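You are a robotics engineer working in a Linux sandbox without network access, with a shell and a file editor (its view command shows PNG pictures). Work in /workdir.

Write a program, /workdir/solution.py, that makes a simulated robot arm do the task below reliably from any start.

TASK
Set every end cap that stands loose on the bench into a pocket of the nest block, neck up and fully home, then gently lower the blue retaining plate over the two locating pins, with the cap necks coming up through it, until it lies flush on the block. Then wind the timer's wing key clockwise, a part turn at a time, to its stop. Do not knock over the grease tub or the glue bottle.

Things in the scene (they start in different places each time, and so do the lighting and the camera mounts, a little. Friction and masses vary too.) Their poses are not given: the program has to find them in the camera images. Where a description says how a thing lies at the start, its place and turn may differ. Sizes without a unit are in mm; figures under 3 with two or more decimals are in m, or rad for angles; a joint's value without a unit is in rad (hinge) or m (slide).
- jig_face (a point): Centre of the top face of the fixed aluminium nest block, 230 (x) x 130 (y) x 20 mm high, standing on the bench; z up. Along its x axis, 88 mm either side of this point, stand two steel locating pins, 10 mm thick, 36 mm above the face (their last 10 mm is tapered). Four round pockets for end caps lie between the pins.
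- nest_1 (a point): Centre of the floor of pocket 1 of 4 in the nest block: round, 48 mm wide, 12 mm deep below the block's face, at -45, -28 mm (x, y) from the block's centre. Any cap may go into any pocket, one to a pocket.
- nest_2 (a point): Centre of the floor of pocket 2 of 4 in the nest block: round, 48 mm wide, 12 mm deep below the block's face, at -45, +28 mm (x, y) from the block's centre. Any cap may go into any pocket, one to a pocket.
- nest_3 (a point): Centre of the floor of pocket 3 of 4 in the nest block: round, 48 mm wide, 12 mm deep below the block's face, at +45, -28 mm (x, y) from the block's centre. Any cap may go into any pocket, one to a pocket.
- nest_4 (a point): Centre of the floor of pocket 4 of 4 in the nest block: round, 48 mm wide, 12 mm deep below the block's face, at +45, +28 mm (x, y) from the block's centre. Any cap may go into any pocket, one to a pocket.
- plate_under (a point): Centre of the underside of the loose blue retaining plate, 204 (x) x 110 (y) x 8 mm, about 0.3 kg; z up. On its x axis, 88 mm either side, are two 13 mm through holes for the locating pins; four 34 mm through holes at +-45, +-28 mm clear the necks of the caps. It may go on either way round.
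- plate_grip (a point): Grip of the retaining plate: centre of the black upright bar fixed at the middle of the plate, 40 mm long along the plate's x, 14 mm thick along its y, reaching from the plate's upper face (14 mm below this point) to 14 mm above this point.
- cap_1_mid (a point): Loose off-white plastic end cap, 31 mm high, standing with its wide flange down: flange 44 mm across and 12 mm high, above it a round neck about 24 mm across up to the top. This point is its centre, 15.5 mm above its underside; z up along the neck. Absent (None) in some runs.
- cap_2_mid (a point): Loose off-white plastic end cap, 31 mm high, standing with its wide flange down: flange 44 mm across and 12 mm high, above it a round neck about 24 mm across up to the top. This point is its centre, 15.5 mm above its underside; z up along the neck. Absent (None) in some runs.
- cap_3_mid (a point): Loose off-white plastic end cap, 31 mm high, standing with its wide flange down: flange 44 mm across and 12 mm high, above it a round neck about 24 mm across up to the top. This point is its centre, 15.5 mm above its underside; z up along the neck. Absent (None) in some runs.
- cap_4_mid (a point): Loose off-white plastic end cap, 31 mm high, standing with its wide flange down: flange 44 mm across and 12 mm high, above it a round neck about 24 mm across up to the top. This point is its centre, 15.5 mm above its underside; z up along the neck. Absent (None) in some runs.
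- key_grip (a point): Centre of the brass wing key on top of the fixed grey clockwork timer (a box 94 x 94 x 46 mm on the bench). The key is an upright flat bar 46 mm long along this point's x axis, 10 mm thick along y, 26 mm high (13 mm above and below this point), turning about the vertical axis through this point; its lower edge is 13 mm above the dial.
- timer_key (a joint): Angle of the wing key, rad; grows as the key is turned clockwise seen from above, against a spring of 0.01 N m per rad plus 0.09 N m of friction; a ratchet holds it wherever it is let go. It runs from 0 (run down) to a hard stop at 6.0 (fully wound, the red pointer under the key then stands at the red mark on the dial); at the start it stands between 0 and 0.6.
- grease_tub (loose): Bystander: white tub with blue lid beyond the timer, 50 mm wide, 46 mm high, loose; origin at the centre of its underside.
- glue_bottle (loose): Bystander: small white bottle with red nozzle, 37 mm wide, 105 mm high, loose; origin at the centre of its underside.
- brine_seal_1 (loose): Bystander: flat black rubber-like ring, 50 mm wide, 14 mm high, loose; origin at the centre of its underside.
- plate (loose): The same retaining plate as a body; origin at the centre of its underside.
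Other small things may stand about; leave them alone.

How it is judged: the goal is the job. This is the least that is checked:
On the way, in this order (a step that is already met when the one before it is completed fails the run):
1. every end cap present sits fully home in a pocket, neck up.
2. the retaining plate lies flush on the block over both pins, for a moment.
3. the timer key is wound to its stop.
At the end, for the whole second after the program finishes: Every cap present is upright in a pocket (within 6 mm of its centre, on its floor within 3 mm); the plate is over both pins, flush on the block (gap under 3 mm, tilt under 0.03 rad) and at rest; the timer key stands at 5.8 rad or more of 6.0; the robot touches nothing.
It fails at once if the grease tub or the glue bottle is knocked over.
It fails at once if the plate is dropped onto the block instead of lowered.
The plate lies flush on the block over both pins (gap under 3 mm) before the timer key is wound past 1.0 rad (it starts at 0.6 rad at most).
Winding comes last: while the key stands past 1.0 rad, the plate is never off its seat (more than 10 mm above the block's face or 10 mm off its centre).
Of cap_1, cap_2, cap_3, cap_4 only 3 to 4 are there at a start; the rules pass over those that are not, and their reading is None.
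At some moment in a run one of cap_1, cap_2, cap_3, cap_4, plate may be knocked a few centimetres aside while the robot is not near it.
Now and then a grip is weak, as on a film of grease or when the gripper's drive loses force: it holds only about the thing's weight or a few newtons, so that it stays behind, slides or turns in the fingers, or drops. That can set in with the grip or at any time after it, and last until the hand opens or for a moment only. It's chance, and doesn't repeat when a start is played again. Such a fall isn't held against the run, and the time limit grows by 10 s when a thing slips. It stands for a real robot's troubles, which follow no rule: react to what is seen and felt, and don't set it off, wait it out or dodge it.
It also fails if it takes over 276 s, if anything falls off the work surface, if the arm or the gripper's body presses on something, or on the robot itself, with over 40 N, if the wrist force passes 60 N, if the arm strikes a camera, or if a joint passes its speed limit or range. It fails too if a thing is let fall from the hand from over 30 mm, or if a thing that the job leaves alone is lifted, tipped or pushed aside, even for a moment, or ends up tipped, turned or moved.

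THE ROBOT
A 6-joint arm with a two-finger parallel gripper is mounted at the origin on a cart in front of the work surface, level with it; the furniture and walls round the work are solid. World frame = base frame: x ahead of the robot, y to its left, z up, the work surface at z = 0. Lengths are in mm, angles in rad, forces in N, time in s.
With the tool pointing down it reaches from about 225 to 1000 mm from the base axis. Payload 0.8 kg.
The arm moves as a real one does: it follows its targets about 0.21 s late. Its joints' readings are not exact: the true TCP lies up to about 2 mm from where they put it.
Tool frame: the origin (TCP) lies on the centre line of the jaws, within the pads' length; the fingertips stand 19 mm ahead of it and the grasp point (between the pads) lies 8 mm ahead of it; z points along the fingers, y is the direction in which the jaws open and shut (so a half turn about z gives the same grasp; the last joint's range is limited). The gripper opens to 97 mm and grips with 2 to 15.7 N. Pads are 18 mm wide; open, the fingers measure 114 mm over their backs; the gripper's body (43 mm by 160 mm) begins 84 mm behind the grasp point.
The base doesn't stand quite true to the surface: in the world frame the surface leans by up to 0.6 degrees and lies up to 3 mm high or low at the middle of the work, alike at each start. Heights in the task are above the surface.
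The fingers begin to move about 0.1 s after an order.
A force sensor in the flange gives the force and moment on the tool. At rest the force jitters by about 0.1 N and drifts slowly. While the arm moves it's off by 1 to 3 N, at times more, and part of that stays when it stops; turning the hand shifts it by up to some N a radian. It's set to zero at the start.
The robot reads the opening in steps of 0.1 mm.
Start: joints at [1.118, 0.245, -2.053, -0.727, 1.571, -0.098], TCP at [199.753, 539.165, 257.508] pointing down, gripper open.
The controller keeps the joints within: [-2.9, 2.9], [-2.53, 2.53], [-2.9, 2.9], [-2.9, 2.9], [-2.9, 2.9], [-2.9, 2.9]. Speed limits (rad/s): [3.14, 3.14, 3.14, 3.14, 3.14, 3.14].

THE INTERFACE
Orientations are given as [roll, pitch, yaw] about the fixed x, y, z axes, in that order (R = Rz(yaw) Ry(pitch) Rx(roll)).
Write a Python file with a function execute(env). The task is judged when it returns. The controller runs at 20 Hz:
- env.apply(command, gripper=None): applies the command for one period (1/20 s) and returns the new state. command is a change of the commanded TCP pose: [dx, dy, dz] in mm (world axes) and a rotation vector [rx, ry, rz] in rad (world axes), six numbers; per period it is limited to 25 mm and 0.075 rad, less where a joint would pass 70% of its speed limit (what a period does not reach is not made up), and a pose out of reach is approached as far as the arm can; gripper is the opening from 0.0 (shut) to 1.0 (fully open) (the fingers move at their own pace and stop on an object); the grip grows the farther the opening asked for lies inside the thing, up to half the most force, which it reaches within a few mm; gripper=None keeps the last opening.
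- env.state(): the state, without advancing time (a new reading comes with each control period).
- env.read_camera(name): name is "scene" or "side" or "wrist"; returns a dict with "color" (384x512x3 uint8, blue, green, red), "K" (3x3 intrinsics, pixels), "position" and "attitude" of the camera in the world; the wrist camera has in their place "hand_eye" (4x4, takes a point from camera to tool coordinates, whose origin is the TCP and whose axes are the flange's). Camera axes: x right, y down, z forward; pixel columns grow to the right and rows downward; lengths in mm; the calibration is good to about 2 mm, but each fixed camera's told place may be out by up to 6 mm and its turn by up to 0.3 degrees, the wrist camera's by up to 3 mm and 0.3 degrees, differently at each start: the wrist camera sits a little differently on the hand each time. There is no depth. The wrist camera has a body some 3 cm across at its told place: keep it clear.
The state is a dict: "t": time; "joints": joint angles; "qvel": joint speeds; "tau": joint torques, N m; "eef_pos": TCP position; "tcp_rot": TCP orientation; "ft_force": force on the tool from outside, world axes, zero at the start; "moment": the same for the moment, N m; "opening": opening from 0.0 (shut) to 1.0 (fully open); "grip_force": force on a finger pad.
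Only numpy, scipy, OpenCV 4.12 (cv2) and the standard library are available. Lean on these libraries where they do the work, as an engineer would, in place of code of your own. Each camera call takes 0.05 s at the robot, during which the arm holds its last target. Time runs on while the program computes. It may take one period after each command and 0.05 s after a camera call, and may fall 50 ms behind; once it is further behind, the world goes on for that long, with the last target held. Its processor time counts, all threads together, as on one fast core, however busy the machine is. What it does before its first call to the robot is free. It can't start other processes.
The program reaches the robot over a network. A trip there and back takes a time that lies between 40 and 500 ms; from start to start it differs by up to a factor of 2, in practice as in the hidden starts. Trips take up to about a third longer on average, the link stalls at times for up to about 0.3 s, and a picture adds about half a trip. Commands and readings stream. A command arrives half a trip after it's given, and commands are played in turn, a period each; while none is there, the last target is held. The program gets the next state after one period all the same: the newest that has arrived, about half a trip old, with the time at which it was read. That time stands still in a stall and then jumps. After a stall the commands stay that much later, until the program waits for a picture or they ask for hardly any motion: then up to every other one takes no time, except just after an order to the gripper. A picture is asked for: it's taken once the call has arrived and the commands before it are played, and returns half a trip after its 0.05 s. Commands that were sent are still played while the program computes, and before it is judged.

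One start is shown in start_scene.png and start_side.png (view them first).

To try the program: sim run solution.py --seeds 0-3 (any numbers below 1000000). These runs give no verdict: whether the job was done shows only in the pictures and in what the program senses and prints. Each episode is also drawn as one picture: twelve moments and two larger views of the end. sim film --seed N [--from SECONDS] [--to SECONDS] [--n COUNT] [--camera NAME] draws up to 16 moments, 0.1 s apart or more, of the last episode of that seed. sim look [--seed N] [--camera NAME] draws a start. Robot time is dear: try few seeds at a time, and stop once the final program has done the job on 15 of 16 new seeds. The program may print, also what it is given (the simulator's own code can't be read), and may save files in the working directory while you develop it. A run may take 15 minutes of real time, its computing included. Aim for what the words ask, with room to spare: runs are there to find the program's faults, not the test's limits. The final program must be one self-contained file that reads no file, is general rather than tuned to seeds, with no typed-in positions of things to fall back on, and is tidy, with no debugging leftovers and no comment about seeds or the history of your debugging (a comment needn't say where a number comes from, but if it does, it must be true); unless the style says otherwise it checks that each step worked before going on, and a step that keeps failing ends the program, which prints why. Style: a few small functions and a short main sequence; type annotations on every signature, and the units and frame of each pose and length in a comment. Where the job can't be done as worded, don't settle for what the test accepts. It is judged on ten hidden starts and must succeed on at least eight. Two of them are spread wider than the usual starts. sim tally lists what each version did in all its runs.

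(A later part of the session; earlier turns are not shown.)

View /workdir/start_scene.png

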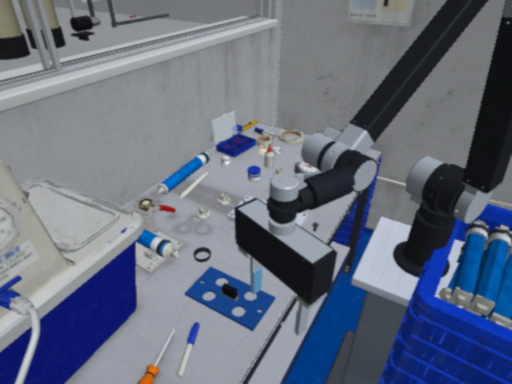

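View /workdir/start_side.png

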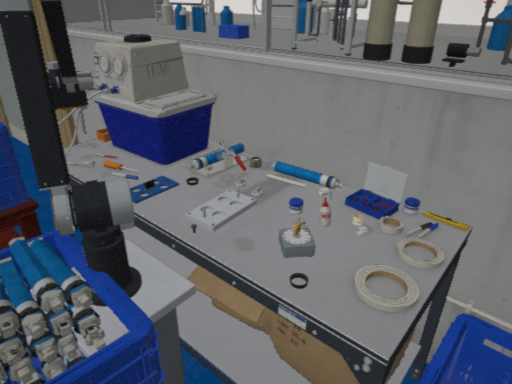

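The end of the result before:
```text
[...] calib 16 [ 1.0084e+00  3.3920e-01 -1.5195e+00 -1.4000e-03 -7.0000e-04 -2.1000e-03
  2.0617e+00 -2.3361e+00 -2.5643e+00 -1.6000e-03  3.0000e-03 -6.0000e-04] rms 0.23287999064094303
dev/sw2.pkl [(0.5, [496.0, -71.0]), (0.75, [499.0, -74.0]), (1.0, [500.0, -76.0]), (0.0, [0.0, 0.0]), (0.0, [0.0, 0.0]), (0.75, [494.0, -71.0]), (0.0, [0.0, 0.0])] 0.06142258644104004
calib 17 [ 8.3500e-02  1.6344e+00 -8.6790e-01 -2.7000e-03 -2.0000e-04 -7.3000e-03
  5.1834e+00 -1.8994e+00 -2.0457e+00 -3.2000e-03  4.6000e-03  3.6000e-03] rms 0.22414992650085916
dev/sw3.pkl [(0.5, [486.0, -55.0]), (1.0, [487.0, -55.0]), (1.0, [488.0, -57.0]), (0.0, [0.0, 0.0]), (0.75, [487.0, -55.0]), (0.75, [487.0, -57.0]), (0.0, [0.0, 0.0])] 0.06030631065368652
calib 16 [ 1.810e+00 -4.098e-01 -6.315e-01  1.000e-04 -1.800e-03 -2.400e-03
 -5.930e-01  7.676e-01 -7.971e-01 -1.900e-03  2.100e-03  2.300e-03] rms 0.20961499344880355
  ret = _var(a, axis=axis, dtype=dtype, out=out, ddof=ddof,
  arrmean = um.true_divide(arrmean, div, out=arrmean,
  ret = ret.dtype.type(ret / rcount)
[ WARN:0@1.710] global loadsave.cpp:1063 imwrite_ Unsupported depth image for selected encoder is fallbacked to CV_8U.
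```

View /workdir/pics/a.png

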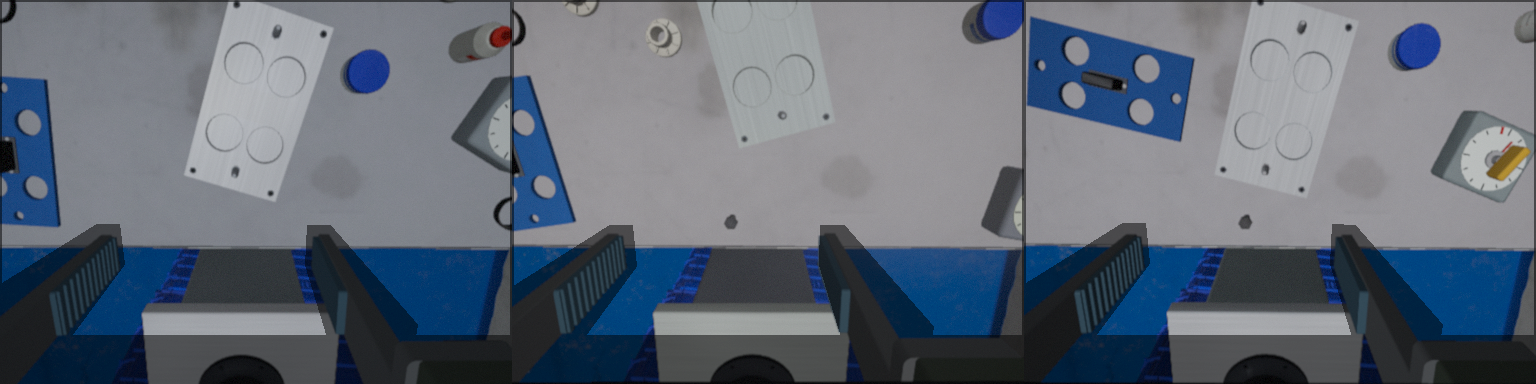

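```bash
cd /workdir; cat > dev/p2.py <<'E'
exec(open('/workdir/dev/core.py').read().replace('from __future__ import annotations','')); exec(open('/workdir/dev/rec.py').read())
np.set_printoptions(precision=3,suppress=True,linewidth=200)
def execute(env):
    env=Rec(env); arm=Arm(env)
    views=[]
    for x,y in SURVEY:
        arm.glide([x,y,SURVEY_HEIGHT,0,0]); views.append(arm.look()); print(arm.state['t'],arm.measured(0)-arm.hand)
    sc,block=max((find_block(v) for v in views),key=lambda r:r[0]); print(sc,block[:3,3])
    yaw=nearest_turn(heading(block),0); cv=[]
    for dy,d,p in [(0,330,0),(1.57,330,0),(1.57,230,0),(0,300,0.3),(0,300,-0.3),(-1.57,330,0),(-1.57,230,0)]:
        arm.glide(arm.viewpoint(block[:3,3],yaw+dy,d,p)); cv.append(arm.look()); print(arm.state['t'],arm.measured(arm.hand[3])-arm.hand)
    told=cv[0].hand_eye
    for sel in ([0,1,2,5,6],[0,1,2,3,4,5,6]):
        for v in cv: v.hand_eye=told
        he,b=calibrate([cv[i] for i in sel],block); print(b[:3,3],b[:3,2])
    arm.hold(0.05,0); c=b[:3,3]
    arm.glide([c[0],c[1],c[2]+80,yaw,0]); arm.glide([c[0],c[1],c[2]+19+5,yaw,0],100); arm.settle(); arm.hold(0.5)
    f0=arm.state['ft_force']
    for i in range(12):
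        arm.glide(arm.hand-[0,0,1,0,0]); arm.hold(0.9); f=arm.state['ft_force']-f0
        print('touch',round(arm.hand[2]-19-c[2],2),round(arm.state['eef_pos'][2]-19-c[2],2),f)
        if f[2]>14: break
    arm.glide(arm.hand+[0,0,60,0,0]); arm.hold(0.5)
    env.save('cal')
E
sim run dev/p2.py --seeds 0-2
```

```text
seed 0: ran (43.2 s, 0.43 s of it while the program computed)
  peaks (forces smoothed over 0.04 s; joint_speed as a share of its limit): {'wrist_N': 21.65, 'joint_speed': 0.66}
  printed:
    2.2917 [-0.049  0.451  1.33   0.    -0.003]
    4.2833 [ 0.121  0.443  0.814  0.    -0.002]
    6.4417 [ 0.209  0.619  0.761  0.    -0.002]
    8.3417 [ 0.312  0.505  0.743  0.    -0.002]
    10.45 [ 0.004  0.387  1.053 -0.    -0.003]
    1.0 [469.912 -19.957  20.   ]
    12.2667 [ 0.216  0.372  0.836 -0.    -0.002]
    15.0583 [ 0.132  0.409  0.717 -0.    -0.002]
    16.8917 [ 0.26   0.399  0.832  0.    -0.002]
    19.7 [ 0.091  0.42   0.65   0.    -0.002]
    22.2083 [ 7.58  -1.669  1.546  0.     0.042]
    25.8167 [ 7.544 -1.795  0.973 -0.     0.042]
    28.325 [ 7.575 -1.631  1.546  0.     0.042]
    calib 18 [-0.524 -1.435 -0.901  0.     0.002  0.001 -1.371  0.008 -0.182 -0.005  0.004 -0.001] rms 0.17243741369509621
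    [471.221 -20.365  19.818] [-0.005 -0.004  1.   ]
    calib 24 [-0.526 -1.874  0.109 -0.001  0.002  0.001 -1.299 -0.022 -1.199 -0.006  0.006 -0.001] rms 0.17633754728201703
    [471.161 -20.315  18.801] [-0.007 -0.004  1.   ]
    touch 4.0 5.55 [-0.372 -0.189  0.174]
    touch 3.0 4.55 [-0.137 -0.204 -0.404]
    touch 2.0 3.54 [0.096 0.077 0.244]
    touch 1.0 2.53 [ 0.109 -0.089 -0.106]
    touch -0.0 1.52 [ 0.3   -0.433 -0.496]
    touch -1.0 0.75 [-6.161  1.581 10.109]
    touch -2.0 0.67 [-9.974  2.325 19.028]
    saved /workdir/dev/rec/000_cal_431.pkl
seed 1: ran (43.25 s, 0.46 s of it while the program computed)
  peaks (forces smoothed over 0.04 s; joint_speed as a share of its limit): {'wrist_N': 23.16, 'joint_speed': 0.64}
  printed:
    2.2833 [ 0.019  0.471  1.075  0.    -0.003]
    4.2833 [ 0.13   0.437  0.822  0.    -0.002]
    6.4333 [ 0.213  0.629  0.771  0.    -0.002]
    8.3417 [ 0.319  0.508  0.746  0.    -0.002]
    10.4417 [ 0.002  0.39   1.067 -0.    -0.003]
    1.0 [545.001 -16.164  20.   ]
    12.3833 [ 0.071  0.293  0.728 -0.    -0.002]
    15.15 [ 0.222  0.422  0.796  0.    -0.002]
    16.925 [ 0.281  0.418  0.882  0.    -0.002]
    19.7417 [ 0.104  0.474  0.649  0.    -0.002]
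    22.25 [ 3.095  1.045  1.095 -0.     0.015]
    25.85 [ 3.094  1.164  1.096 -0.     0.015]
    28.375 [ 3.097  1.132  1.094 -0.     0.015]
    calib 18 [ 2.558 -0.957 -0.873  0.     0.001  0.     1.291  2.07  -0.099  0.001  0.004 -0.006] rms 0.19854117551916076
    [544.303 -18.502  19.901] [-0.004 -0.001  1.   ]
    calib 23 [ 2.541 -1.285 -0.018 -0.     0.001 -0.     1.347  2.069 -0.957 -0.     0.006 -0.006] rms 0.18934376587596122
    [544.249 -18.516  19.043] [-0.006 -0.002  1.   ]
    touch 4.0 5.06 [ 0.295 -0.359 -0.379]
    touch 3.0 4.06 [ 0.295 -0.553 -0.082]
    touch 2.0 3.05 [ 0.206 -0.439 -0.091]
    touch 1.0 2.03 [ 0.551 -0.361 -0.33 ]
    touch 0.0 1.02 [ 0.896 -0.434 -0.51 ]
    touch -1.0 0.81 [-4.475  0.436  7.138]
    touch -2.0 0.72 [-12.685   1.532  19.012]
    saved /workdir/dev/rec/001_cal_684.pkl
seed 2: ran (42.62 s, 0.45 s of it while the program computed)
  peaks (forces smoothed over 0.04 s; joint_speed as a share of its limit): {'wrist_N': 18.01, 'joint_speed': 0.66}
  printed:
    2.2167 [-0.026  0.497  1.063  0.    -0.002]
    4.125 [ 0.086  0.516  0.859  0.    -0.002]
    6.2 [ 0.218  0.702  0.776  0.    -0.002]
    8.025 [ 0.37   0.537  0.728  0.    -0.002]
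    10.0917 [ 0.006  0.382  1.067 -0.    -0.003]
    1.0 [476.718 -28.117  20.   ]
    11.825 [ 0.225  0.386  0.884 -0.    -0.002]
    14.5417 [ 0.114  0.412  0.703 -0.    -0.002]
    16.2583 [ 0.311  0.391  0.894  0.    -0.002]
    19.25 [ 0.146  0.414  0.71   0.    -0.002]
    21.725 [ 7.988 -1.378  1.583  0.     0.044]
    25.2917 [ 7.97  -1.516  1.548 -0.     0.044]
    27.775 [ 7.987 -1.357  1.584  0.     0.044]
    calib 16 [ 0.766 -1.653 -1.923 -0.    -0.004 -0.     2.114 -4.474 -0.602 -0.007  0.003 -0.015] rms 0.27040612739437436
    [475.735 -23.268  19.398] [-0.005 -0.007  1.   ]
    calib 22 [ 0.695 -2.102 -1.16  -0.001 -0.004 -0.001  2.208 -4.495 -1.311 -0.007  0.005 -0.014] rms 0.2601469238727391
    [475.649 -23.225  18.689] [-0.007 -0.006  1.   ]
    touch 4.0 5.58 [-0.198  0.049  0.351]
    touch 3.0 4.58 [ 0.073 -0.239  0.026]
    touch 2.0 3.57 [ 0.208 -0.283 -0.263]
    touch 1.0 2.56 [-0.158 -0.47   0.195]
    touch 0.0 1.56 [ 0.17  -0.436  0.717]
    touch -1.0 0.95 [-3.38   0.277  5.557]
    touch -2.0 0.83 [-8.004  0.666 16.024]
    saved /workdir/dev/rec/002_cal_391.pkl
seed 0 drawn, picture: /workdir/pics/film_12_0.png
seed 1 drawn, picture: /workdir/pics/film_12_1.png
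seed 2 drawn, picture: /workdir/pics/film_12_2.png
3 run
```

```bash
cd /workdir; cat > dev/v.py <<'E'
import sys; sys.path.insert(0,'dev')
from lib import *
np.set_printoptions(precision=3,suppress=True,linewidth=200)
shots,log=pickle.load(open(sorted(glob.glob('dev/rec/*'))[0],'rb'))
cmd=np.array([199.753, 539.165, 257.508])
for c,g,s in log:
    cmd=cmd+c[:3]
    if 3.5<s['t']<4.4 or 14.2<s['t']<15.2 or 16<s['t']<17: print(round(s['t'],2),np.abs(c).max().round(2),s['eef_pos']-cmd,s['tcp_rot'],np.abs(s['qvel']).max().round(4),s['ft_force'])
ims=[c['color'] for c,s in shots]
cv2.imwrite('pics/a.png',np.vstack([np.hstack(ims[i:i+4]) for i in (0,4,8)]))
E
python3 dev/v.py
```

View /workdir/pics/a.png

```text
3.53 0.0 [-11.308  12.958   1.748] [ 3.141 -0.005 -0.004] 0.2121 [ 7.038 -6.1   -1.461]
3.59 0.0 [-6.746  7.531  1.355] [ 3.141 -0.004 -0.003] 0.1411 [ 6.198 -5.876 -0.411]
3.62 0.0 [-5.     5.431  1.104] [ 3.141 -0.004 -0.003] 0.1091 [ 5.895 -7.089 -1.298]
3.69 0.0 [-2.814  2.805  0.701] [ 3.141 -0.003 -0.002] 0.0635 [ 5.893 -6.335 -0.331]
3.74 0.0 [-1.894  1.756  0.538] [ 3.141 -0.003 -0.001] 0.0422 [ 5.722 -6.178 -0.571]
3.78 0.0 [-1.398  1.253  0.463] [ 3.141 -0.003 -0.001] 0.0291 [ 5.966 -6.494 -0.18 ]
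3.83 0.0 [-0.994  0.893  0.416] [ 3.141 -0.003 -0.   ] 0.0185 [ 5.991 -6.455 -0.055]
3.89 0.0 [-0.693  0.659  0.369] [ 3.141 -0.003  0.   ] 0.0109 [ 5.95  -6.159 -0.384]
3.94 0.0 [-0.525  0.533  0.322] [ 3.141 -0.003  0.   ] 0.0074 [ 5.606 -5.89  -0.483]
4.28 0.0 [-0.073  0.031  0.051] [ 3.141 -0.002  0.   ] 0.0026 [ 5.991 -5.813 -0.391]
4.34 1.65 [-0.049  1.635  0.033] [ 3.141 -0.002  0.   ] 0.0026 [ 5.856 -5.837 -0.346]
4.39 4.76 [-0.029  6.36   0.024] [ 3.141 -0.002  0.   ] 0.0012 [ 5.837 -5.921 -0.357]
14.22 0.0 [-4.649  1.409 -3.23 ] [-3.136  0.001  1.227] 0.366 [-0.389  0.228 -0.186]
14.27 0.0 [-4.457  1.058 -3.227] [-3.136  0.001  1.241] 0.2659 [-1.091 -0.055 -0.178]
14.31 0.0 [-4.22   0.833 -3.13 ] [-3.136  0.001  1.251] 0.1928 [-0.927  0.7   -0.024]
14.36 0.0 [-3.562  0.551 -2.671] [-3.137  0.001  1.258] 0.1287 [-0.711  0.266 -0.359]
14.41 0.0 [-2.738  0.336 -2.059] [-3.138  0.     1.263] 0.0853 [-0.187 -0.099 -0.024]
14.47 0.0 [-1.902  0.205 -1.424] [-3.139 -0.     1.267] 0.0514 [-0.449  0.022  0.125]
14.52 0.0 [-1.39   0.126 -1.031] [-3.14  -0.001  1.269] 0.034 [-0.829  0.414  0.13 ]
14.57 0.0 [-1.027  0.078 -0.756] [-3.14  -0.001  1.271] 0.0213 [-0.976 -0.145  0.04 ]
14.62 0.0 [-0.769  0.051 -0.558] [-3.141 -0.001  1.271] 0.0153 [-0.858 -0.091 -0.306]
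14.67 0.0 [-0.582  0.035 -0.422] [-3.141 -0.001  1.272] 0.0101 [-0.743  0.09  -0.34 ]
14.71 0.0 [-0.466  0.024 -0.34 ] [-3.141 -0.001  1.272] 0.0065 [-0.809  0.236 -0.553]
15.06 0.0 [-0.062 -0.002 -0.046] [-3.142 -0.002  1.273] 0.0009 [-0.813  0.543 -0.53 ]
15.1 1.69 [0.108 0.159 1.656] [-3.142 -0.002  1.273] 0.0018 [-0.607  0.384 -0.354]
15.16 4.7 [0.549 0.61  6.363] [-3.142 -0.002  1.273] 0.0033 [-0.893  0.221 -0.513]
16.02 0.0 [ 4.508 -0.151  9.487] [ 3.14  -0.002  1.273] 0.2889 [-1.034 -0.175 -0.371]
16.06 0.0 [ 4.063 -0.388  6.6  ] [ 3.14  -0.002  1.273] 0.2242 [ 0.004 -0.015 -0.288]
16.11 0.0 [ 3.475 -0.507  4.387] [ 3.14  -0.002  1.273] 0.1458 [-0.712  0.233  0.131]
16.17 0.0 [ 2.73  -0.483  2.904] [ 3.14  -0.002  1.273] 0.0897 [-0.628  0.132 -0.185]
16.22 0.0 [ 2.186 -0.416  2.202] [ 3.139 -0.002  1.273] 0.0601 [-0.624  0.14   0.185]
16.27 0.0 [ 1.756 -0.336  1.767] [ 3.139 -0.002  1.273] 0.0429 [-0.568 -0.127  0.519]
16.31 0.0 [ 1.467 -0.283  1.509] [ 3.139 -0.002  1.273] 0.0312 [-0.877 -0.192  0.378]
16.37 0.0 [ 1.136 -0.211  1.22 ] [ 3.139 -0.002  1.273] 0.0177 [-1.072 -0.136  0.495]
16.4 0.0 [ 0.974 -0.176  1.07 ] [ 3.14  -0.002  1.273] 0.0132 [-1.363 -0.063  0.252]
16.4 0.0 [ 0.974 -0.176  1.07 ] [ 3.14  -0.002  1.273] 0.0132 [-1.363 -0.063  0.252]
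16.51 0.0 [ 0.578 -0.096  0.669] [ 3.14  -0.002  1.273] 0.0077 [-0.352  0.558 -0.012]
16.89 0.0 [ 0.066 -0.012  0.069] [ 3.141 -0.002  1.273] 0.0008 [-0.273  0.284 -0.211]
16.95 0.17 [-0.035 -0.089 -0.125] [ 3.141 -0.002  1.273] 0.001 [-0.353  0.253 -0.138]
```

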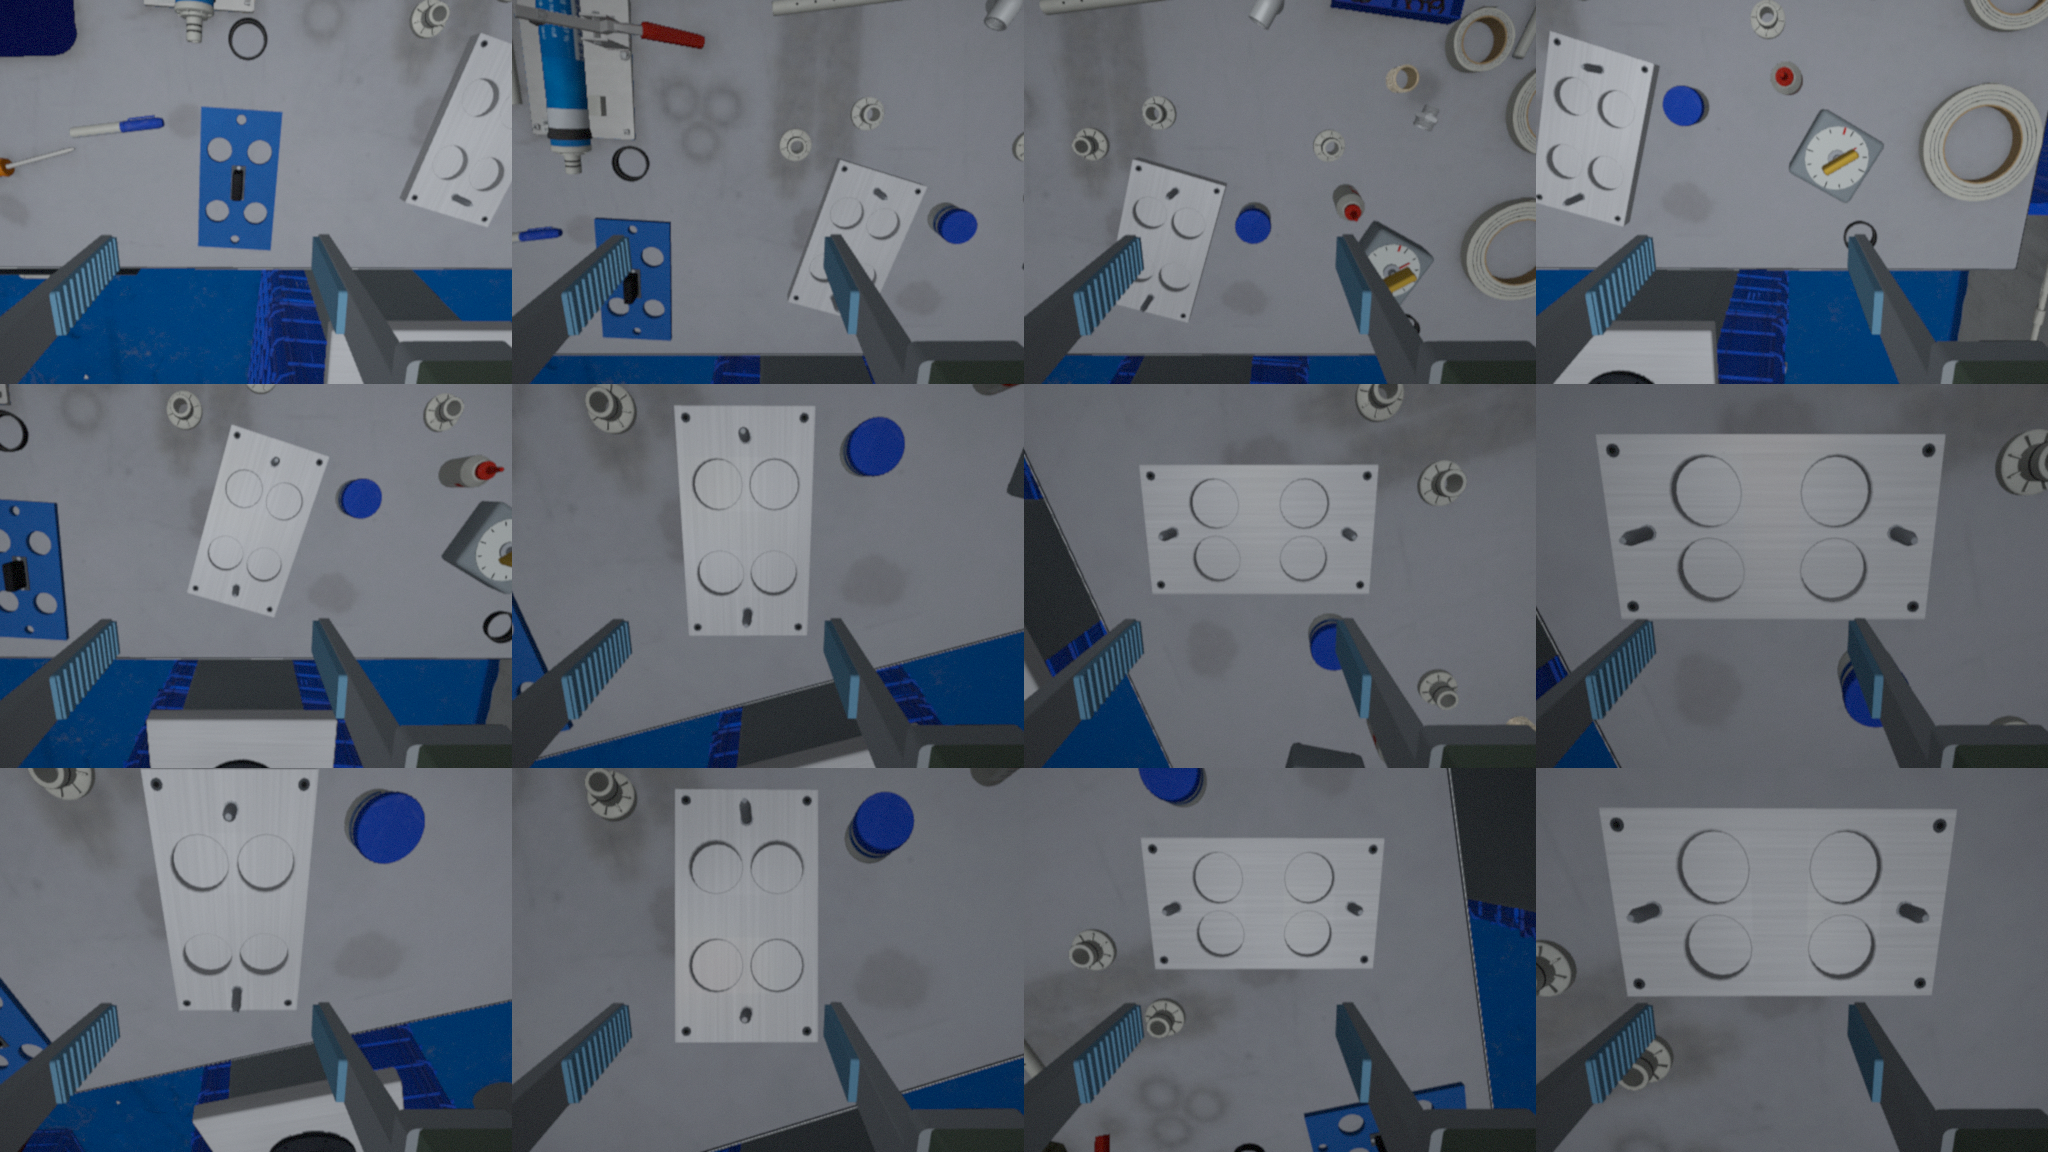

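```bash
cd /workdir; cat > dev/t2.py <<'E'
import sys; sys.path.insert(0,'dev')
from t1 import *
np.set_printoptions(precision=3,suppress=True,linewidth=200)
for f in sorted(glob.glob('dev/rec/*cal*')):
    shots,log=pickle.load(open(f,'rb'))
    vs=[mk(c,s) for c,s in shots]
    block=find_block(vs[5])[1]; told=vs[0].hand_eye
    he,block=calibrate(vs[5:],block)
    S=[(v,b,p) for v in vs[4:] for b in BOLTS if (p:=bolt_pixel(v,transform(block,b))) is not None]
    for extra in ([1e-6]*6,[.02,1e-6,1e-6,1e-6,1e-6,1e-6],[.02,.05,1e-6,1e-6,1e-6,1e-6],[.02,.05,.02,.02,1e-6,1e-6],[1e-6]*4+[.004,.004],[.02,.05,1e-6,1e-6,.004,.004]):
        sigma=np.array([2,2,2,.004,.004,.004,20,20,2.5,.008,.008,.1]+extra)
        def res(u):
            p=u*sigma; pose=shifted(block,p[6:12]); out=[]
            for v,b,px in S:
                T=v.tool.copy(); T[:3,:3]=Rotation.from_rotvec([p[16],p[17],0]).as_matrix()@T[:3,:3]
                X=transform(np.linalg.inv(T@shifted(told,p[:6])),transform(pose,b*[1+p[14],1+p[15],1])); x=X[:2]/X[2]
                x=x*(1+p[12])*(1+p[13]*x@x)
                out.append(x*v.K[0,0]+v.K[:2,2]-px)
            return np.r_[np.ravel(out)/.15,u]
        u=least_squares(res,np.zeros(18)).x
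        print(len(S),(u*sigma),.15*res(u)[:-18].std())
E
python3 dev/t2.py
```

```text
calib 24 [-0.526 -1.875  0.109 -0.001  0.002  0.001 -0.797  0.542 -1.199 -0.006  0.006 -0.001] rms 0.17639527811511438
27 [-0.59  -1.946  0.031 -0.001  0.003  0.001  0.003  0.003  0.045 -0.001  0.    -0.001  0.     0.     0.    -0.     0.     0.   ] 0.16527993648743258
27 [-0.584 -1.931 -0.079 -0.001  0.003  0.001  0.007  0.003  0.027 -0.001  0.    -0.001  0.     0.     0.     0.     0.     0.   ] 0.16504625430793649
27 [-0.625 -1.915 -0.485 -0.001  0.003  0.001  0.002 -0.003 -0.025 -0.    -0.    -0.     0.001  0.004  0.    -0.     0.     0.   ] 0.16406125455396967
27 [-0.648 -1.926 -0.584 -0.001  0.003  0.001 -0.    -0.008 -0.059 -0.     0.    -0.     0.003  0.005 -0.001 -0.001  0.     0.   ] 0.16378546631613358
27 [-0.824 -1.528  0.     0.001  0.004 -0.002  0.664 -0.1    0.102 -0.    -0.001  0.003 -0.     0.     0.    -0.     0.002  0.004] 0.08179593684141222
27 [-0.843 -1.534 -0.022  0.001  0.004 -0.002  0.663 -0.099  0.103 -0.    -0.002  0.003 -0.     0.001  0.    -0.     0.002  0.004] 0.08075142400083739
calib 23 [ 2.541 -1.285 -0.018 -0.     0.001 -0.     0.167  2.215 -0.957 -0.     0.006 -0.006] rms 0.18939931468650756
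27 [ 2.698 -1.404  0.206 -0.     0.001 -0.003 -0.009  0.02  -0.213 -0.     0.     0.003  0.     0.    -0.     0.     0.     0.   ] 0.17821351559558649
27 [ 2.728 -1.369 -0.009 -0.     0.    -0.003 -0.003  0.019 -0.251 -0.     0.     0.003  0.001  0.    -0.     0.     0.     0.   ] 0.1773334319440694
27 [ 2.653 -1.288 -0.669  0.     0.001 -0.004 -0.009  0.009 -0.264  0.     0.     0.004  0.002  0.006 -0.     0.     0.     0.   ] 0.17304280064874092
27 [ 2.607 -1.323 -0.696  0.     0.001 -0.005 -0.021  0.01  -0.265  0.    -0.     0.004  0.002  0.006 -0.     0.     0.     0.   ] 0.17197092349572332
27 [ 2.616 -1.025  0.315  0.001  0.001 -0.002  0.516 -0.437 -0.284 -0.002 -0.001  0.002 -0.     0.     0.     0.     0.002  0.004] 0.08612357285713271
27 [ 2.61  -1.027  0.325  0.001  0.001 -0.003  0.516 -0.437 -0.279 -0.002 -0.001  0.002 -0.     0.     0.     0.     0.002  0.004] 0.08606442715666246
calib 26 [ 0.271 -2.397 -0.824 -0.002 -0.002 -0.001 -1.467 -1.163 -1.633 -0.005  0.004 -0.002] rms 0.2618358479005167
31 [ 0.633 -2.339 -0.799 -0.002 -0.003 -0.002  0.051  0.01  -0.005  0.     0.     0.     0.     0.     0.    -0.     0.     0.   ] 0.24695931620321823
31 [ 0.64  -2.318 -0.984 -0.002 -0.003 -0.002  0.055  0.011 -0.027  0.     0.     0.     0.001  0.     0.    -0.     0.     0.   ] 0.24648867046688375
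31 [ 0.61  -2.285 -1.46  -0.001 -0.003 -0.002  0.056  0.005 -0.055  0.001  0.     0.001  0.002  0.004  0.    -0.     0.     0.   ] 0.245497782368108
31 [ 0.677 -2.244 -1.391 -0.002 -0.003 -0.001  0.074  0.002  0.019  0.     0.001  0.    -0.001  0.002  0.002  0.002  0.     0.   ] 0.244339533119274
31 [ 0.134 -1.863 -0.838  0.    -0.001 -0.007  0.928 -0.161  0.041 -0.    -0.002  0.006 -0.     0.     0.    -0.     0.003  0.005] 0.15197867397837175
31 [ 0.107 -1.853 -0.999  0.001 -0.001 -0.007  0.935 -0.16   0.043  0.    -0.002  0.006 -0.     0.003  0.    -0.     0.003  0.005] 0.1504713971002932
```

```bash
cd /workdir; cat >> dev/core.py <<'E'


def circle(radius, centre, count, outward=1.0, wall=0.0):
    angles = np.linspace(0, 2 * np.pi, count, endpoint=False)
    spokes = np.c_[np.cos(angles), np.sin(angles), np.zeros(count)]
    return np.c_[centre + radius * spokes, outward * spokes, np.full(count, wall)]


def rectangle(length, width, z, wall):
    sides = [(x * length / 2, s * width / 2, z, 0, s, 0, wall) for s in (-1, 1) for x in np.linspace(-0.9, 0.9, 20)]
    ends = [(s * length / 2, y * width / 2, z, s, 0, 0, wall) for s in (-1, 1) for y in np.linspace(-0.8, 0.8, 10)]
    return np.array(sides + ends)


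CAP_EDGES = np.vstack([circle(22, (0, 0, 12), 40), circle(12, (0, 0, 31), 16), circle(8.5, (0, 0, 31), 24, -1)])
PLATE_EDGES = np.vstack([rectangle(204, 110, 8, 8)] + [circle(17, (x, y, 8), 16, -1, 8) for x, y, _ in POCKETS]
                        + [circle(6.5, (x, 0, 8), 10, -1, 8) for x in (-88, 88)])
DIAL_EDGES = circle(42, (0, 0, 0), 48)


def fit_edges(view, channel, edges, guess, freedom, reach=(6, 3, 2), dbg=None):
    channel, clear = cv2.GaussianBlur(np.log(np.maximum(channel, 0) + 60), (0, 0), 0.6), view.clear()
    u, pose = np.zeros(6), guess
    for span in reach:
        points, normals = edges[:, :3].copy(), edges[:, 3:6]
        eye = transform(np.linalg.inv(pose), view.camera[:3, 3])
        points[:, 2] -= edges[:, 6] * (((eye - points) * normals).sum(axis=1) > 0)
        pixels = view.project(transform(pose, points))
        along = view.project(transform(pose, points + np.cross([0, 0, 0.1], normals))) - pixels
        across = np.c_[-along[:, 1], along[:, 0]] / np.linalg.norm(along, axis=1, keepdims=True)
        offsets = np.arange(-span - 1, span + 1.01, 0.25)
        samples = (pixels[:, None] + offsets[:, None] * across[:, None]).T[::-1]
        profile = ndimage.map_coordinates(channel, samples, order=1, mode="nearest")
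        drop = ndimage.gaussian_filter1d(profile[:-8] - profile[8:], 1.0, axis=0)
        visible = ndimage.map_coordinates(clear, pixels.T[::-1], order=0) > 0
        use = visible & (drop.max(axis=0) > 0.025)
        found = pixels + offsets[4:-4][drop.argmax(axis=0), None] * across

        def misses(v):
            return ((view.project(transform(shifted(guess, v * freedom), points)) - found) * across).sum(axis=1)[use]

        u = least_squares(lambda v: np.r_[3 * np.arctan(misses(v) * 2.5 / span), v], u, max_nfev=12).x
        pose = shifted(guess, u * freedom)
    if dbg is not None: dbg.update(use=use,vis=visible,m=misses(u),px=view.project(transform(pose,points)),found=found)
    return pose, (np.abs(misses(u)) < 0.7).sum() / max(visible.sum(), len(edges) / 2)


def yellowness(view):
    blue, green, red = cv2.split(cv2.GaussianBlur(view.image, (0, 0), 1) + 5)
    tint = np.log((red + green) / (2 * blue))
    return tint - np.median(tint[:230][np.abs(tint[:230]) < 0.2])


def fit_cap(view, guess, freedom=(8, 8, 2, 0, 0, 0), **k):
    return fit_edges(view, view.image @ np.float32([-1, 1, 1]), CAP_EDGES, guess, np.array(freedom), **k)


def cap_spots(view):
    values, seen, grid = view.plan(np.clip(yellowness(view), 0, 0.1), beneath(view, 14), 380, 2.0)
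    response = spot_response(values, seen, 20, (27, 33), 2.0)
    return [(grid @ np.r_[cell, 1] - (0, 0, 14), response[tuple(cell)]) for cell in peaks(response, 0.02, 17)]


def find_plate(view, z=8.0):
    blue, green, red = cv2.split(view.image)
    painted = ((blue > 1.6 * red + 10) & (green > 1.25 * red)).astype(np.float32)
    values, seen, grid = view.plan(-painted, beneath(view, z), 380, 2.0)
    score, top = find_rectangle(spot_response(values, seen, 15, (18, 24), 2.0), grid, (90, 56), 0.45)
    return score, shifted(top, np.array([0, 0, -8, 0, 0, 0.0]))


def fit_plate(view, guess, freedom=(8, 8, 8, 0.05, 0.05, 0.1), **k):
    return fit_edges(view, 255 - view.image[..., 2], PLATE_EDGES, guess, np.array(freedom), **k)


def find_key(view):
    blue, green, red = cv2.split(view.image)
    brass = ((red > 2 * blue + 10) & (green > 0.65 * red) & (green < 0.95 * red)).astype(np.float32)
    return brass
E
cat > dev/t3.py <<'E'
import sys; sys.path.insert(0,'dev')
from t1 import *
import time
np.set_printoptions(precision=2,suppress=True,linewidth=200)
V=[]
for f in sorted(glob.glob('dev/rec/*cal*')):
    V.append([mk(c,s) for c,s in pickle.load(open(f,'rb'))[0]][:5])
for f in sorted(glob.glob('dev/sw*.pkl')):
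    V.append([mk(c,s) for n,c,s in pickle.load(open(f,'rb'))])
M=[]
for vs in V:
    print('----')
    for i,v in enumerate(vs):
        t=time.time(); out=[]
        for p,r in cap_spots(v):
            d={}; pose,s=fit_cap(v,frame(p),dbg=d); out.append(f'({pose[0,3]:.0f},{pose[1,3]:.0f},{pose[2,3]:.1f} r{r*1000:.0f} s{s:.2f})')
            if s>.7:
                m=np.full(80,np.nan); m[d['use']]=d['m']; M.append([np.nanmedian(m[a:b]) for a,b in((0,40),(40,56),(56,80))]+[v.tool[2,3],pose[2,3]])
        print(i,round(time.time()-t,2),*out)
        s,p=find_plate(v)
        if s>0.3:
            q,s2=fit_plate(v,p); print('    plate',round(s,2),p[:3,3],q[:3,3],q[:2,2],round(heading(q),3),round(s2,2))
M=np.array(M); print(np.median(M[M[:,3]>200],0),np.median(M[M[:,3]<200],0))
v=V[0][3]; print(v.image[160,292], v.image[76,248],v.image[133,307],v.image[140,290])
cv2.imwrite('pics/a.png',np.vstack([np.hstack([find_key(v)*255 for v in vs[:5]]) for vs in V[:5]]).astype(np.uint8))
E
python3 dev/t3.py
```

```text
----
0 0.05 (613,364,5.3 r50 s0.15) (615,74,8.3 r44 s0.77) (487,522,0.1 r23 s0.14)
    plate 1.0 [404.81 313.39   0.  ] [403.65 314.22  -2.11] [ 0.   -0.01] -0.065 1.0
1 0.09 (617,70,-3.9 r54 s0.91) (659,-28,-3.8 r54 s0.78) (750,213,4.8 r50 s0.12) (759,246,-1.7 r47 s0.12) (599,387,-2.8 r42 s0.17) (648,327,1.2 r25 s0.16)
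    plate 0.74 [406.03 313.38  -0.  ] [402.34 315.97  -3.84] [ 0.01 -0.01] -0.062 0.95
2 0.17 (707,-351,-0.1 r77 s0.29) (525,-288,-1.5 r75 s0.21) (615,-261,-6.8 r68 s0.90) (619,67,4.3 r59 s0.72) (660,-27,-4.0 r54 s0.86) (404,-549,2.0 r50 s0.25) (529,-544,0.3 r47 s0.29) (446,-479,0.9 r45 s0.20) (653,-504,-1.2 r45 s0.16) (741,-416,-0.7 r44 s0.15) (758,-467,-0.7 r43 s0.17) (435,-383,-1.4 r27 s0.31)
3 0.17 (548,-282,-2.4 r82 s0.23) (617,-261,-6.8 r60 s0.93) (400,-565,0.2 r44 s0.20) (504,-590,-1.2 r44 s0.17) (440,-483,-1.2 r43 s0.17) (484,-484,1.5 r43 s0.23) (516,-512,0.6 r42 s0.17) (524,-543,0.7 r41 s0.16) (434,-379,0.8 r39 s0.19) (411,-352,-0.8 r37 s0.16) (605,-545,1.8 r35 s0.19) (335,-655,0.1 r21 s0.20)
4 0.06 (614,-257,3.8 r78 s0.66) (543,-318,-7.8 r62 s0.26) (618,70,-3.3 r56 s0.93) (409,-362,-3.9 r23 s0.16)
    plate 0.5 [402.1  255.45   0.  ] [400.93 258.34  -2.17] [-0.01 -0.04] 3.08 0.34
----
0 0.07 (599,209,-5.3 r47 s0.93) (551,110,-3.7 r45 s0.74) (612,369,-0.8 r41 s0.19) (416,524,-0.5 r22 s0.15) (423,501,-0.9 r21 s0.15)
    plate 1.0 [400.24 330.21   0.  ] [397.92 329.98  -1.64] [-0.   -0.01] 0.148 1.0
1 0.11 (627,-138,1.8 r58 s0.65) (598,211,-5.5 r52 s0.80) (751,214,0.6 r48 s0.11) (759,248,-1.1 r45 s0.11) (551,111,-4.6 r44 s0.84) (598,390,-6.7 r43 s0.16) (649,329,0.9 r23 s0.14) (648,405,0.2 r21 s0.23)
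2 0.12 (663,-304,-4.2 r73 s0.23) (554,106,4.8 r60 s0.60) (627,-140,-8.9 r54 s0.90) (403,-548,0.0 r48 s0.16) (530,-557,-0.4 r42 s0.17) (762,-460,0.4 r42 s0.14) (431,-483,1.7 r40 s0.20) (663,-501,-1.4 r40 s0.19) (739,-415,-0.4 r36 s0.16)
3 0.12 (482,-614,-1.8 r41 s0.22) (399,-558,-1.4 r40 s0.21) (519,-563,-0.8 r38 s0.20) (441,-481,1.2 r37 s0.19) (517,-511,0.8 r36 s0.19) (483,-483,-0.1 r36 s0.24) (605,-543,2.7 r33 s0.16) (613,-152,-1.7 r28 s0.21)
4 0.06 (599,207,2.8 r61 s0.53) (627,-141,-2.1 r50 s0.82) (552,111,-5.7 r47 s0.88) (329,-390,1.5 r33 s0.17)
    plate 0.5 [408.4  269.74  -0.  ] [406.73 275.2   -4.25] [ 0.01 -0.05] -2.99 0.34
----
0 0.04 (613,362,5.6 r42 s0.15) (430,616,0.7 r23 s0.12)
    plate 1.0 [497.81 203.29   0.  ] [497.61 201.87  -2.78] [-0.01  0.01] 1.333 1.0
1 0.11 (707,-104,2.0 r65 s0.69) (624,-198,2.6 r57 s0.60) (634,159,-8.4 r52 s0.93) (749,208,0.3 r48 s0.11) (754,248,-1.3 r46 s0.12) (685,101,-6.4 r39 s0.93) (598,375,-2.3 r33 s0.16) (649,324,1.5 r23 s0.17) (649,401,-0.5 r20 s0.19)
    plate 1.0 [501.39 202.31   0.  ] [498.37 203.26  -3.5 ] [-0.01 -0.  ] -1.809 1.0
2 0.16 (699,-354,1.0 r75 s0.33) (710,-105,-10.4 r62 s0.89) (555,-357,-10.0 r55 s0.24) (686,98,1.7 r49 s0.55) (400,-542,1.7 r49 s0.20) (624,-201,-10.1 r48 s0.85) (527,-551,-0.5 r45 s0.17) (758,-466,2.4 r43 s0.16) (427,-487,0.1 r43 s0.17) (650,-507,-0.8 r41 s0.10) (750,-417,-0.7 r40 s0.17) (364,-282,-1.7 r21 s0.28)
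3 0.14 (569,-345,-4.8 r76 s0.25) (484,-612,-3.2 r43 s0.21) (397,-561,0.9 r42 s0.15) (374,-290,1.9 r42 s0.11) (523,-553,-0.9 r41 s0.14) (443,-483,0.1 r40 s0.16) (516,-516,-0.6 r40 s0.21) (482,-486,1.3 r40 s0.24) (605,-543,1.4 r34 s0.10) (617,-203,1.9 r26 s0.20)
4 0.06 (395,-337,-0.4 r69 s0.31) (623,-200,1.6 r58 s0.75) (566,-329,0.6 r39 s0.15) (616,150,1.1 r31 s0.14)
    plate 1.0 [499.84 199.17   0.  ] [499.41 202.84  -4.81] [-0.01 -0.01] 1.333 0.99
----
0 0.07 (662,-32,6.0 r49 s0.53) (653,97,-0.6 r38 s0.81) (610,368,-0.2 r34 s0.20) (649,321,0.9 r27 s0.12) (672,403,2.9 r22 s0.14)
    plate 1.0 [563.5  231.37   0.  ] [564.53 231.16   0.5 ] [-0.01 -0.  ] 1.252 0.99
1 0.07 (661,-132,-3.8 r62 s0.93) (293,-320,-0.3 r60 s0.12) (665,-35,-3.3 r54 s0.91) (654,97,-1.5 r40 s0.91) (607,-347,-4.0 r36 s0.21) (702,-329,-1.5 r22 s0.16)
    plate 1.0 [565.48 230.18   0.  ] [565.23 232.15  -1.13] [-0.   -0.02] 1.249 0.97
2 0.18 (593,-349,-6.3 r62 s0.23) (662,-132,-2.4 r60 s0.80) (664,-38,4.1 r50 s0.64) (399,-557,-0.9 r44 s0.26) (481,-613,0.3 r43 s0.14) (527,-550,-0.7 r42 s0.15) (425,-491,-0.4 r41 s0.19) (292,-288,-0.4 r41 s0.17) (520,-518,-2.5 r41 s0.24) (486,-485,1.4 r40 s0.23) (620,-531,-0.8 r38 s0.12) (659,-507,-2.4 r37 s0.16) (626,-588,1.4 r34 s0.16)
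3 0.04 (660,-130,3.2 r50 s0.61) (664,-35,-1.4 r48 s0.88) (654,98,-1.2 r37 s0.95)
4 0.01
5 0.05 (654,-125,10.2 r49 s0.41) (661,-34,5.6 r44 s0.62) (652,96,4.5 r36 s0.60)
6 0.05 (289,-285,-4.0 r47 s0.17) (425,-499,-2.3 r40 s0.12) (482,-491,-0.7 r39 s0.15)
----
0 0.07 (610,367,1.2 r43 s0.20) (655,86,-0.6 r40 s0.71) (672,21,0.9 r25 s0.16) (649,321,0.0 r22 s0.17) (653,403,1.1 r21 s0.14)
    plate 1.0 [411.41 376.04   0.  ] [408.97 379.4   -5.55] [-0.   -0.02] 2.933 0.99
1 0.07 (298,-323,0.8 r73 s0.21) (692,-80,-5.3 r64 s0.93) (683,-165,-3.1 r58 s0.81) (674,-325,-5.4 r54 s0.29) (688,5,-3.3 r47 s0.89) (657,84,-2.3 r43 s0.91)
    plate 0.49 [401.72 319.23  -0.  ] [397.61 326.43  -9.22] [-0.01 -0.06] 2.941 0.45
2 0.19 (676,-291,-7.6 r75 s0.26) (296,-295,0.4 r44 s0.17) (403,-553,0.6 r43 s0.21) (483,-613,-1.1 r42 s0.09) (683,-167,-3.3 r40 s0.88) (529,-546,0.7 r40 s0.17) (451,-479,0.4 r40 s0.24) (523,-516,-0.8 r39 s0.20) (620,-530,0.9 r39 s0.17) (663,-501,-0.4 r39 s0.20) (478,-480,1.5 r38 s0.20) (626,-585,0.3 r34 s0.16) (673,-12,0.7 r27 s0.16) (673,-88,-1.5 r26 s0.17)
3 0.04 (690,-77,1.4 r45 s0.66) (688,6,-3.3 r42 s0.93) (656,85,-3.6 r41 s0.97)
4 0.01
5 0.05 (685,-77,3.4 r60 s0.60) (653,84,1.0 r44 s0.66) (683,6,1.3 r42 s0.51)
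6 0.05 (302,-284,5.7 r41 s0.15) (435,-490,-3.0 r40 s0.10) (480,-480,0.9 r39 s0.12)
----
0 0.07 (650,101,-1.0 r60 s0.84) (632,30,3.0 r51 s0.72) (612,366,0.3 r49 s0.20) (658,412,-3.1 r23 s0.19) (369,537,0.1 r23 s0.14)
    plate 1.0 [467.76 342.64   0.  ] [465.8  345.13  -3.52] [-0.01 -0.01] -2.271 1.0
1 0.08 (660,-111,-4.3 r70 s0.91) (495,-326,3.1 r66 s0.25) (608,-306,-2.9 r63 s0.15) (652,100,-1.4 r59 s0.91) (634,27,-0.9 r42 s0.93) (700,-326,-1.1 r23 s0.13)
2 0.2 (603,-314,-5.9 r91 s0.26) (661,-113,-1.6 r76 s0.76) (635,21,4.4 r53 s0.59) (403,-556,1.7 r44 s0.26) (482,-615,-2.1 r43 s0.14) (445,-482,0.4 r43 s0.16) (666,-505,-1.4 r42 s0.15) (522,-515,-1.5 r42 s0.19) (488,-484,0.8 r42 s0.16) (528,-550,0.9 r41 s0.12) (619,-527,1.5 r41 s0.15) (478,-291,1.6 r35 s0.15) (247,-578,-2.2 r35 s0.20) (629,-586,-1.3 r33 s0.23)
3 0.04 (658,-109,1.1 r80 s0.61) (651,101,-2.8 r58 s0.97) (633,28,-2.5 r41 s0.93)
4 0.03 (579,-188,-2.6 r27 s0.11)
5 0.05 (654,-106,3.0 r75 s0.56) (647,102,1.6 r71 s0.64) (629,30,2.6 r55 s0.62)
6 0.05 (447,-480,2.0 r44 s0.15) (478,-487,-1.8 r43 s0.16) (513,-262,2.8 r37 s0.10)
----
0 0.11 (537,119,-1.7 r64 s0.90) (677,-24,6.7 r47 s0.58) (608,369,-0.8 r42 s0.21) (620,50,1.8 r33 s0.75) (491,370,-0.5 r22 s0.12) (647,311,1.6 r22 s0.14) (670,320,0.2 r22 s0.07) (651,404,1.6 r20 s0.14)
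    plate 0.75 [389.44 442.84   0.  ] [387.49 444.66  -1.87] [-0.01 -0.01] 0.935 0.99
1 0.07 (537,119,-2.1 r68 s0.81) (670,-238,2.7 r61 s0.71) (679,-28,-1.2 r57 s0.91) (389,-367,1.3 r48 s0.15) (637,-326,-1.6 r38 s0.11) (621,49,-1.3 r34 s0.93)
2 0.2 (647,-316,-6.5 r69 s0.24) (671,-240,-5.3 r56 s0.90) (677,-33,5.8 r46 s0.71) (401,-556,1.4 r44 s0.28) (481,-618,-3.3 r44 s0.21) (528,-549,0.0 r43 s0.21) (442,-482,0.1 r42 s0.21) (520,-516,-1.8 r42 s0.23) (389,-328,0.7 r41 s0.19) (485,-484,2.0 r41 s0.20) (617,-527,-0.7 r41 s0.19) (661,-503,-0.2 r40 s0.20) (623,-585,-1.2 r35 s0.16) (616,31,0.7 r21 s0.14)
3 0.04 (538,119,0.7 r66 s0.72) (679,-27,-1.2 r57 s0.88) (621,50,-0.8 r32 s0.89)
4 0.03 (537,117,2.6 r67 s0.66)
5 0.05 (536,117,-2.1 r66 s0.91) (675,-28,5.1 r53 s0.56) (618,48,3.8 r33 s0.65)
6 0.06 (424,-492,-3.4 r42 s0.15) (496,-496,2.6 r41 s0.17) (393,-324,1.6 r35 s0.20)
[  0.02  -0.08  -0.12 340.65  -3.27] [  0.     0.07   0.07 160.74  -1.75]
[152. 147. 142.] [ 6. 15. 76.] [ 90.  92. 162.] [177. 176. 170.]
```

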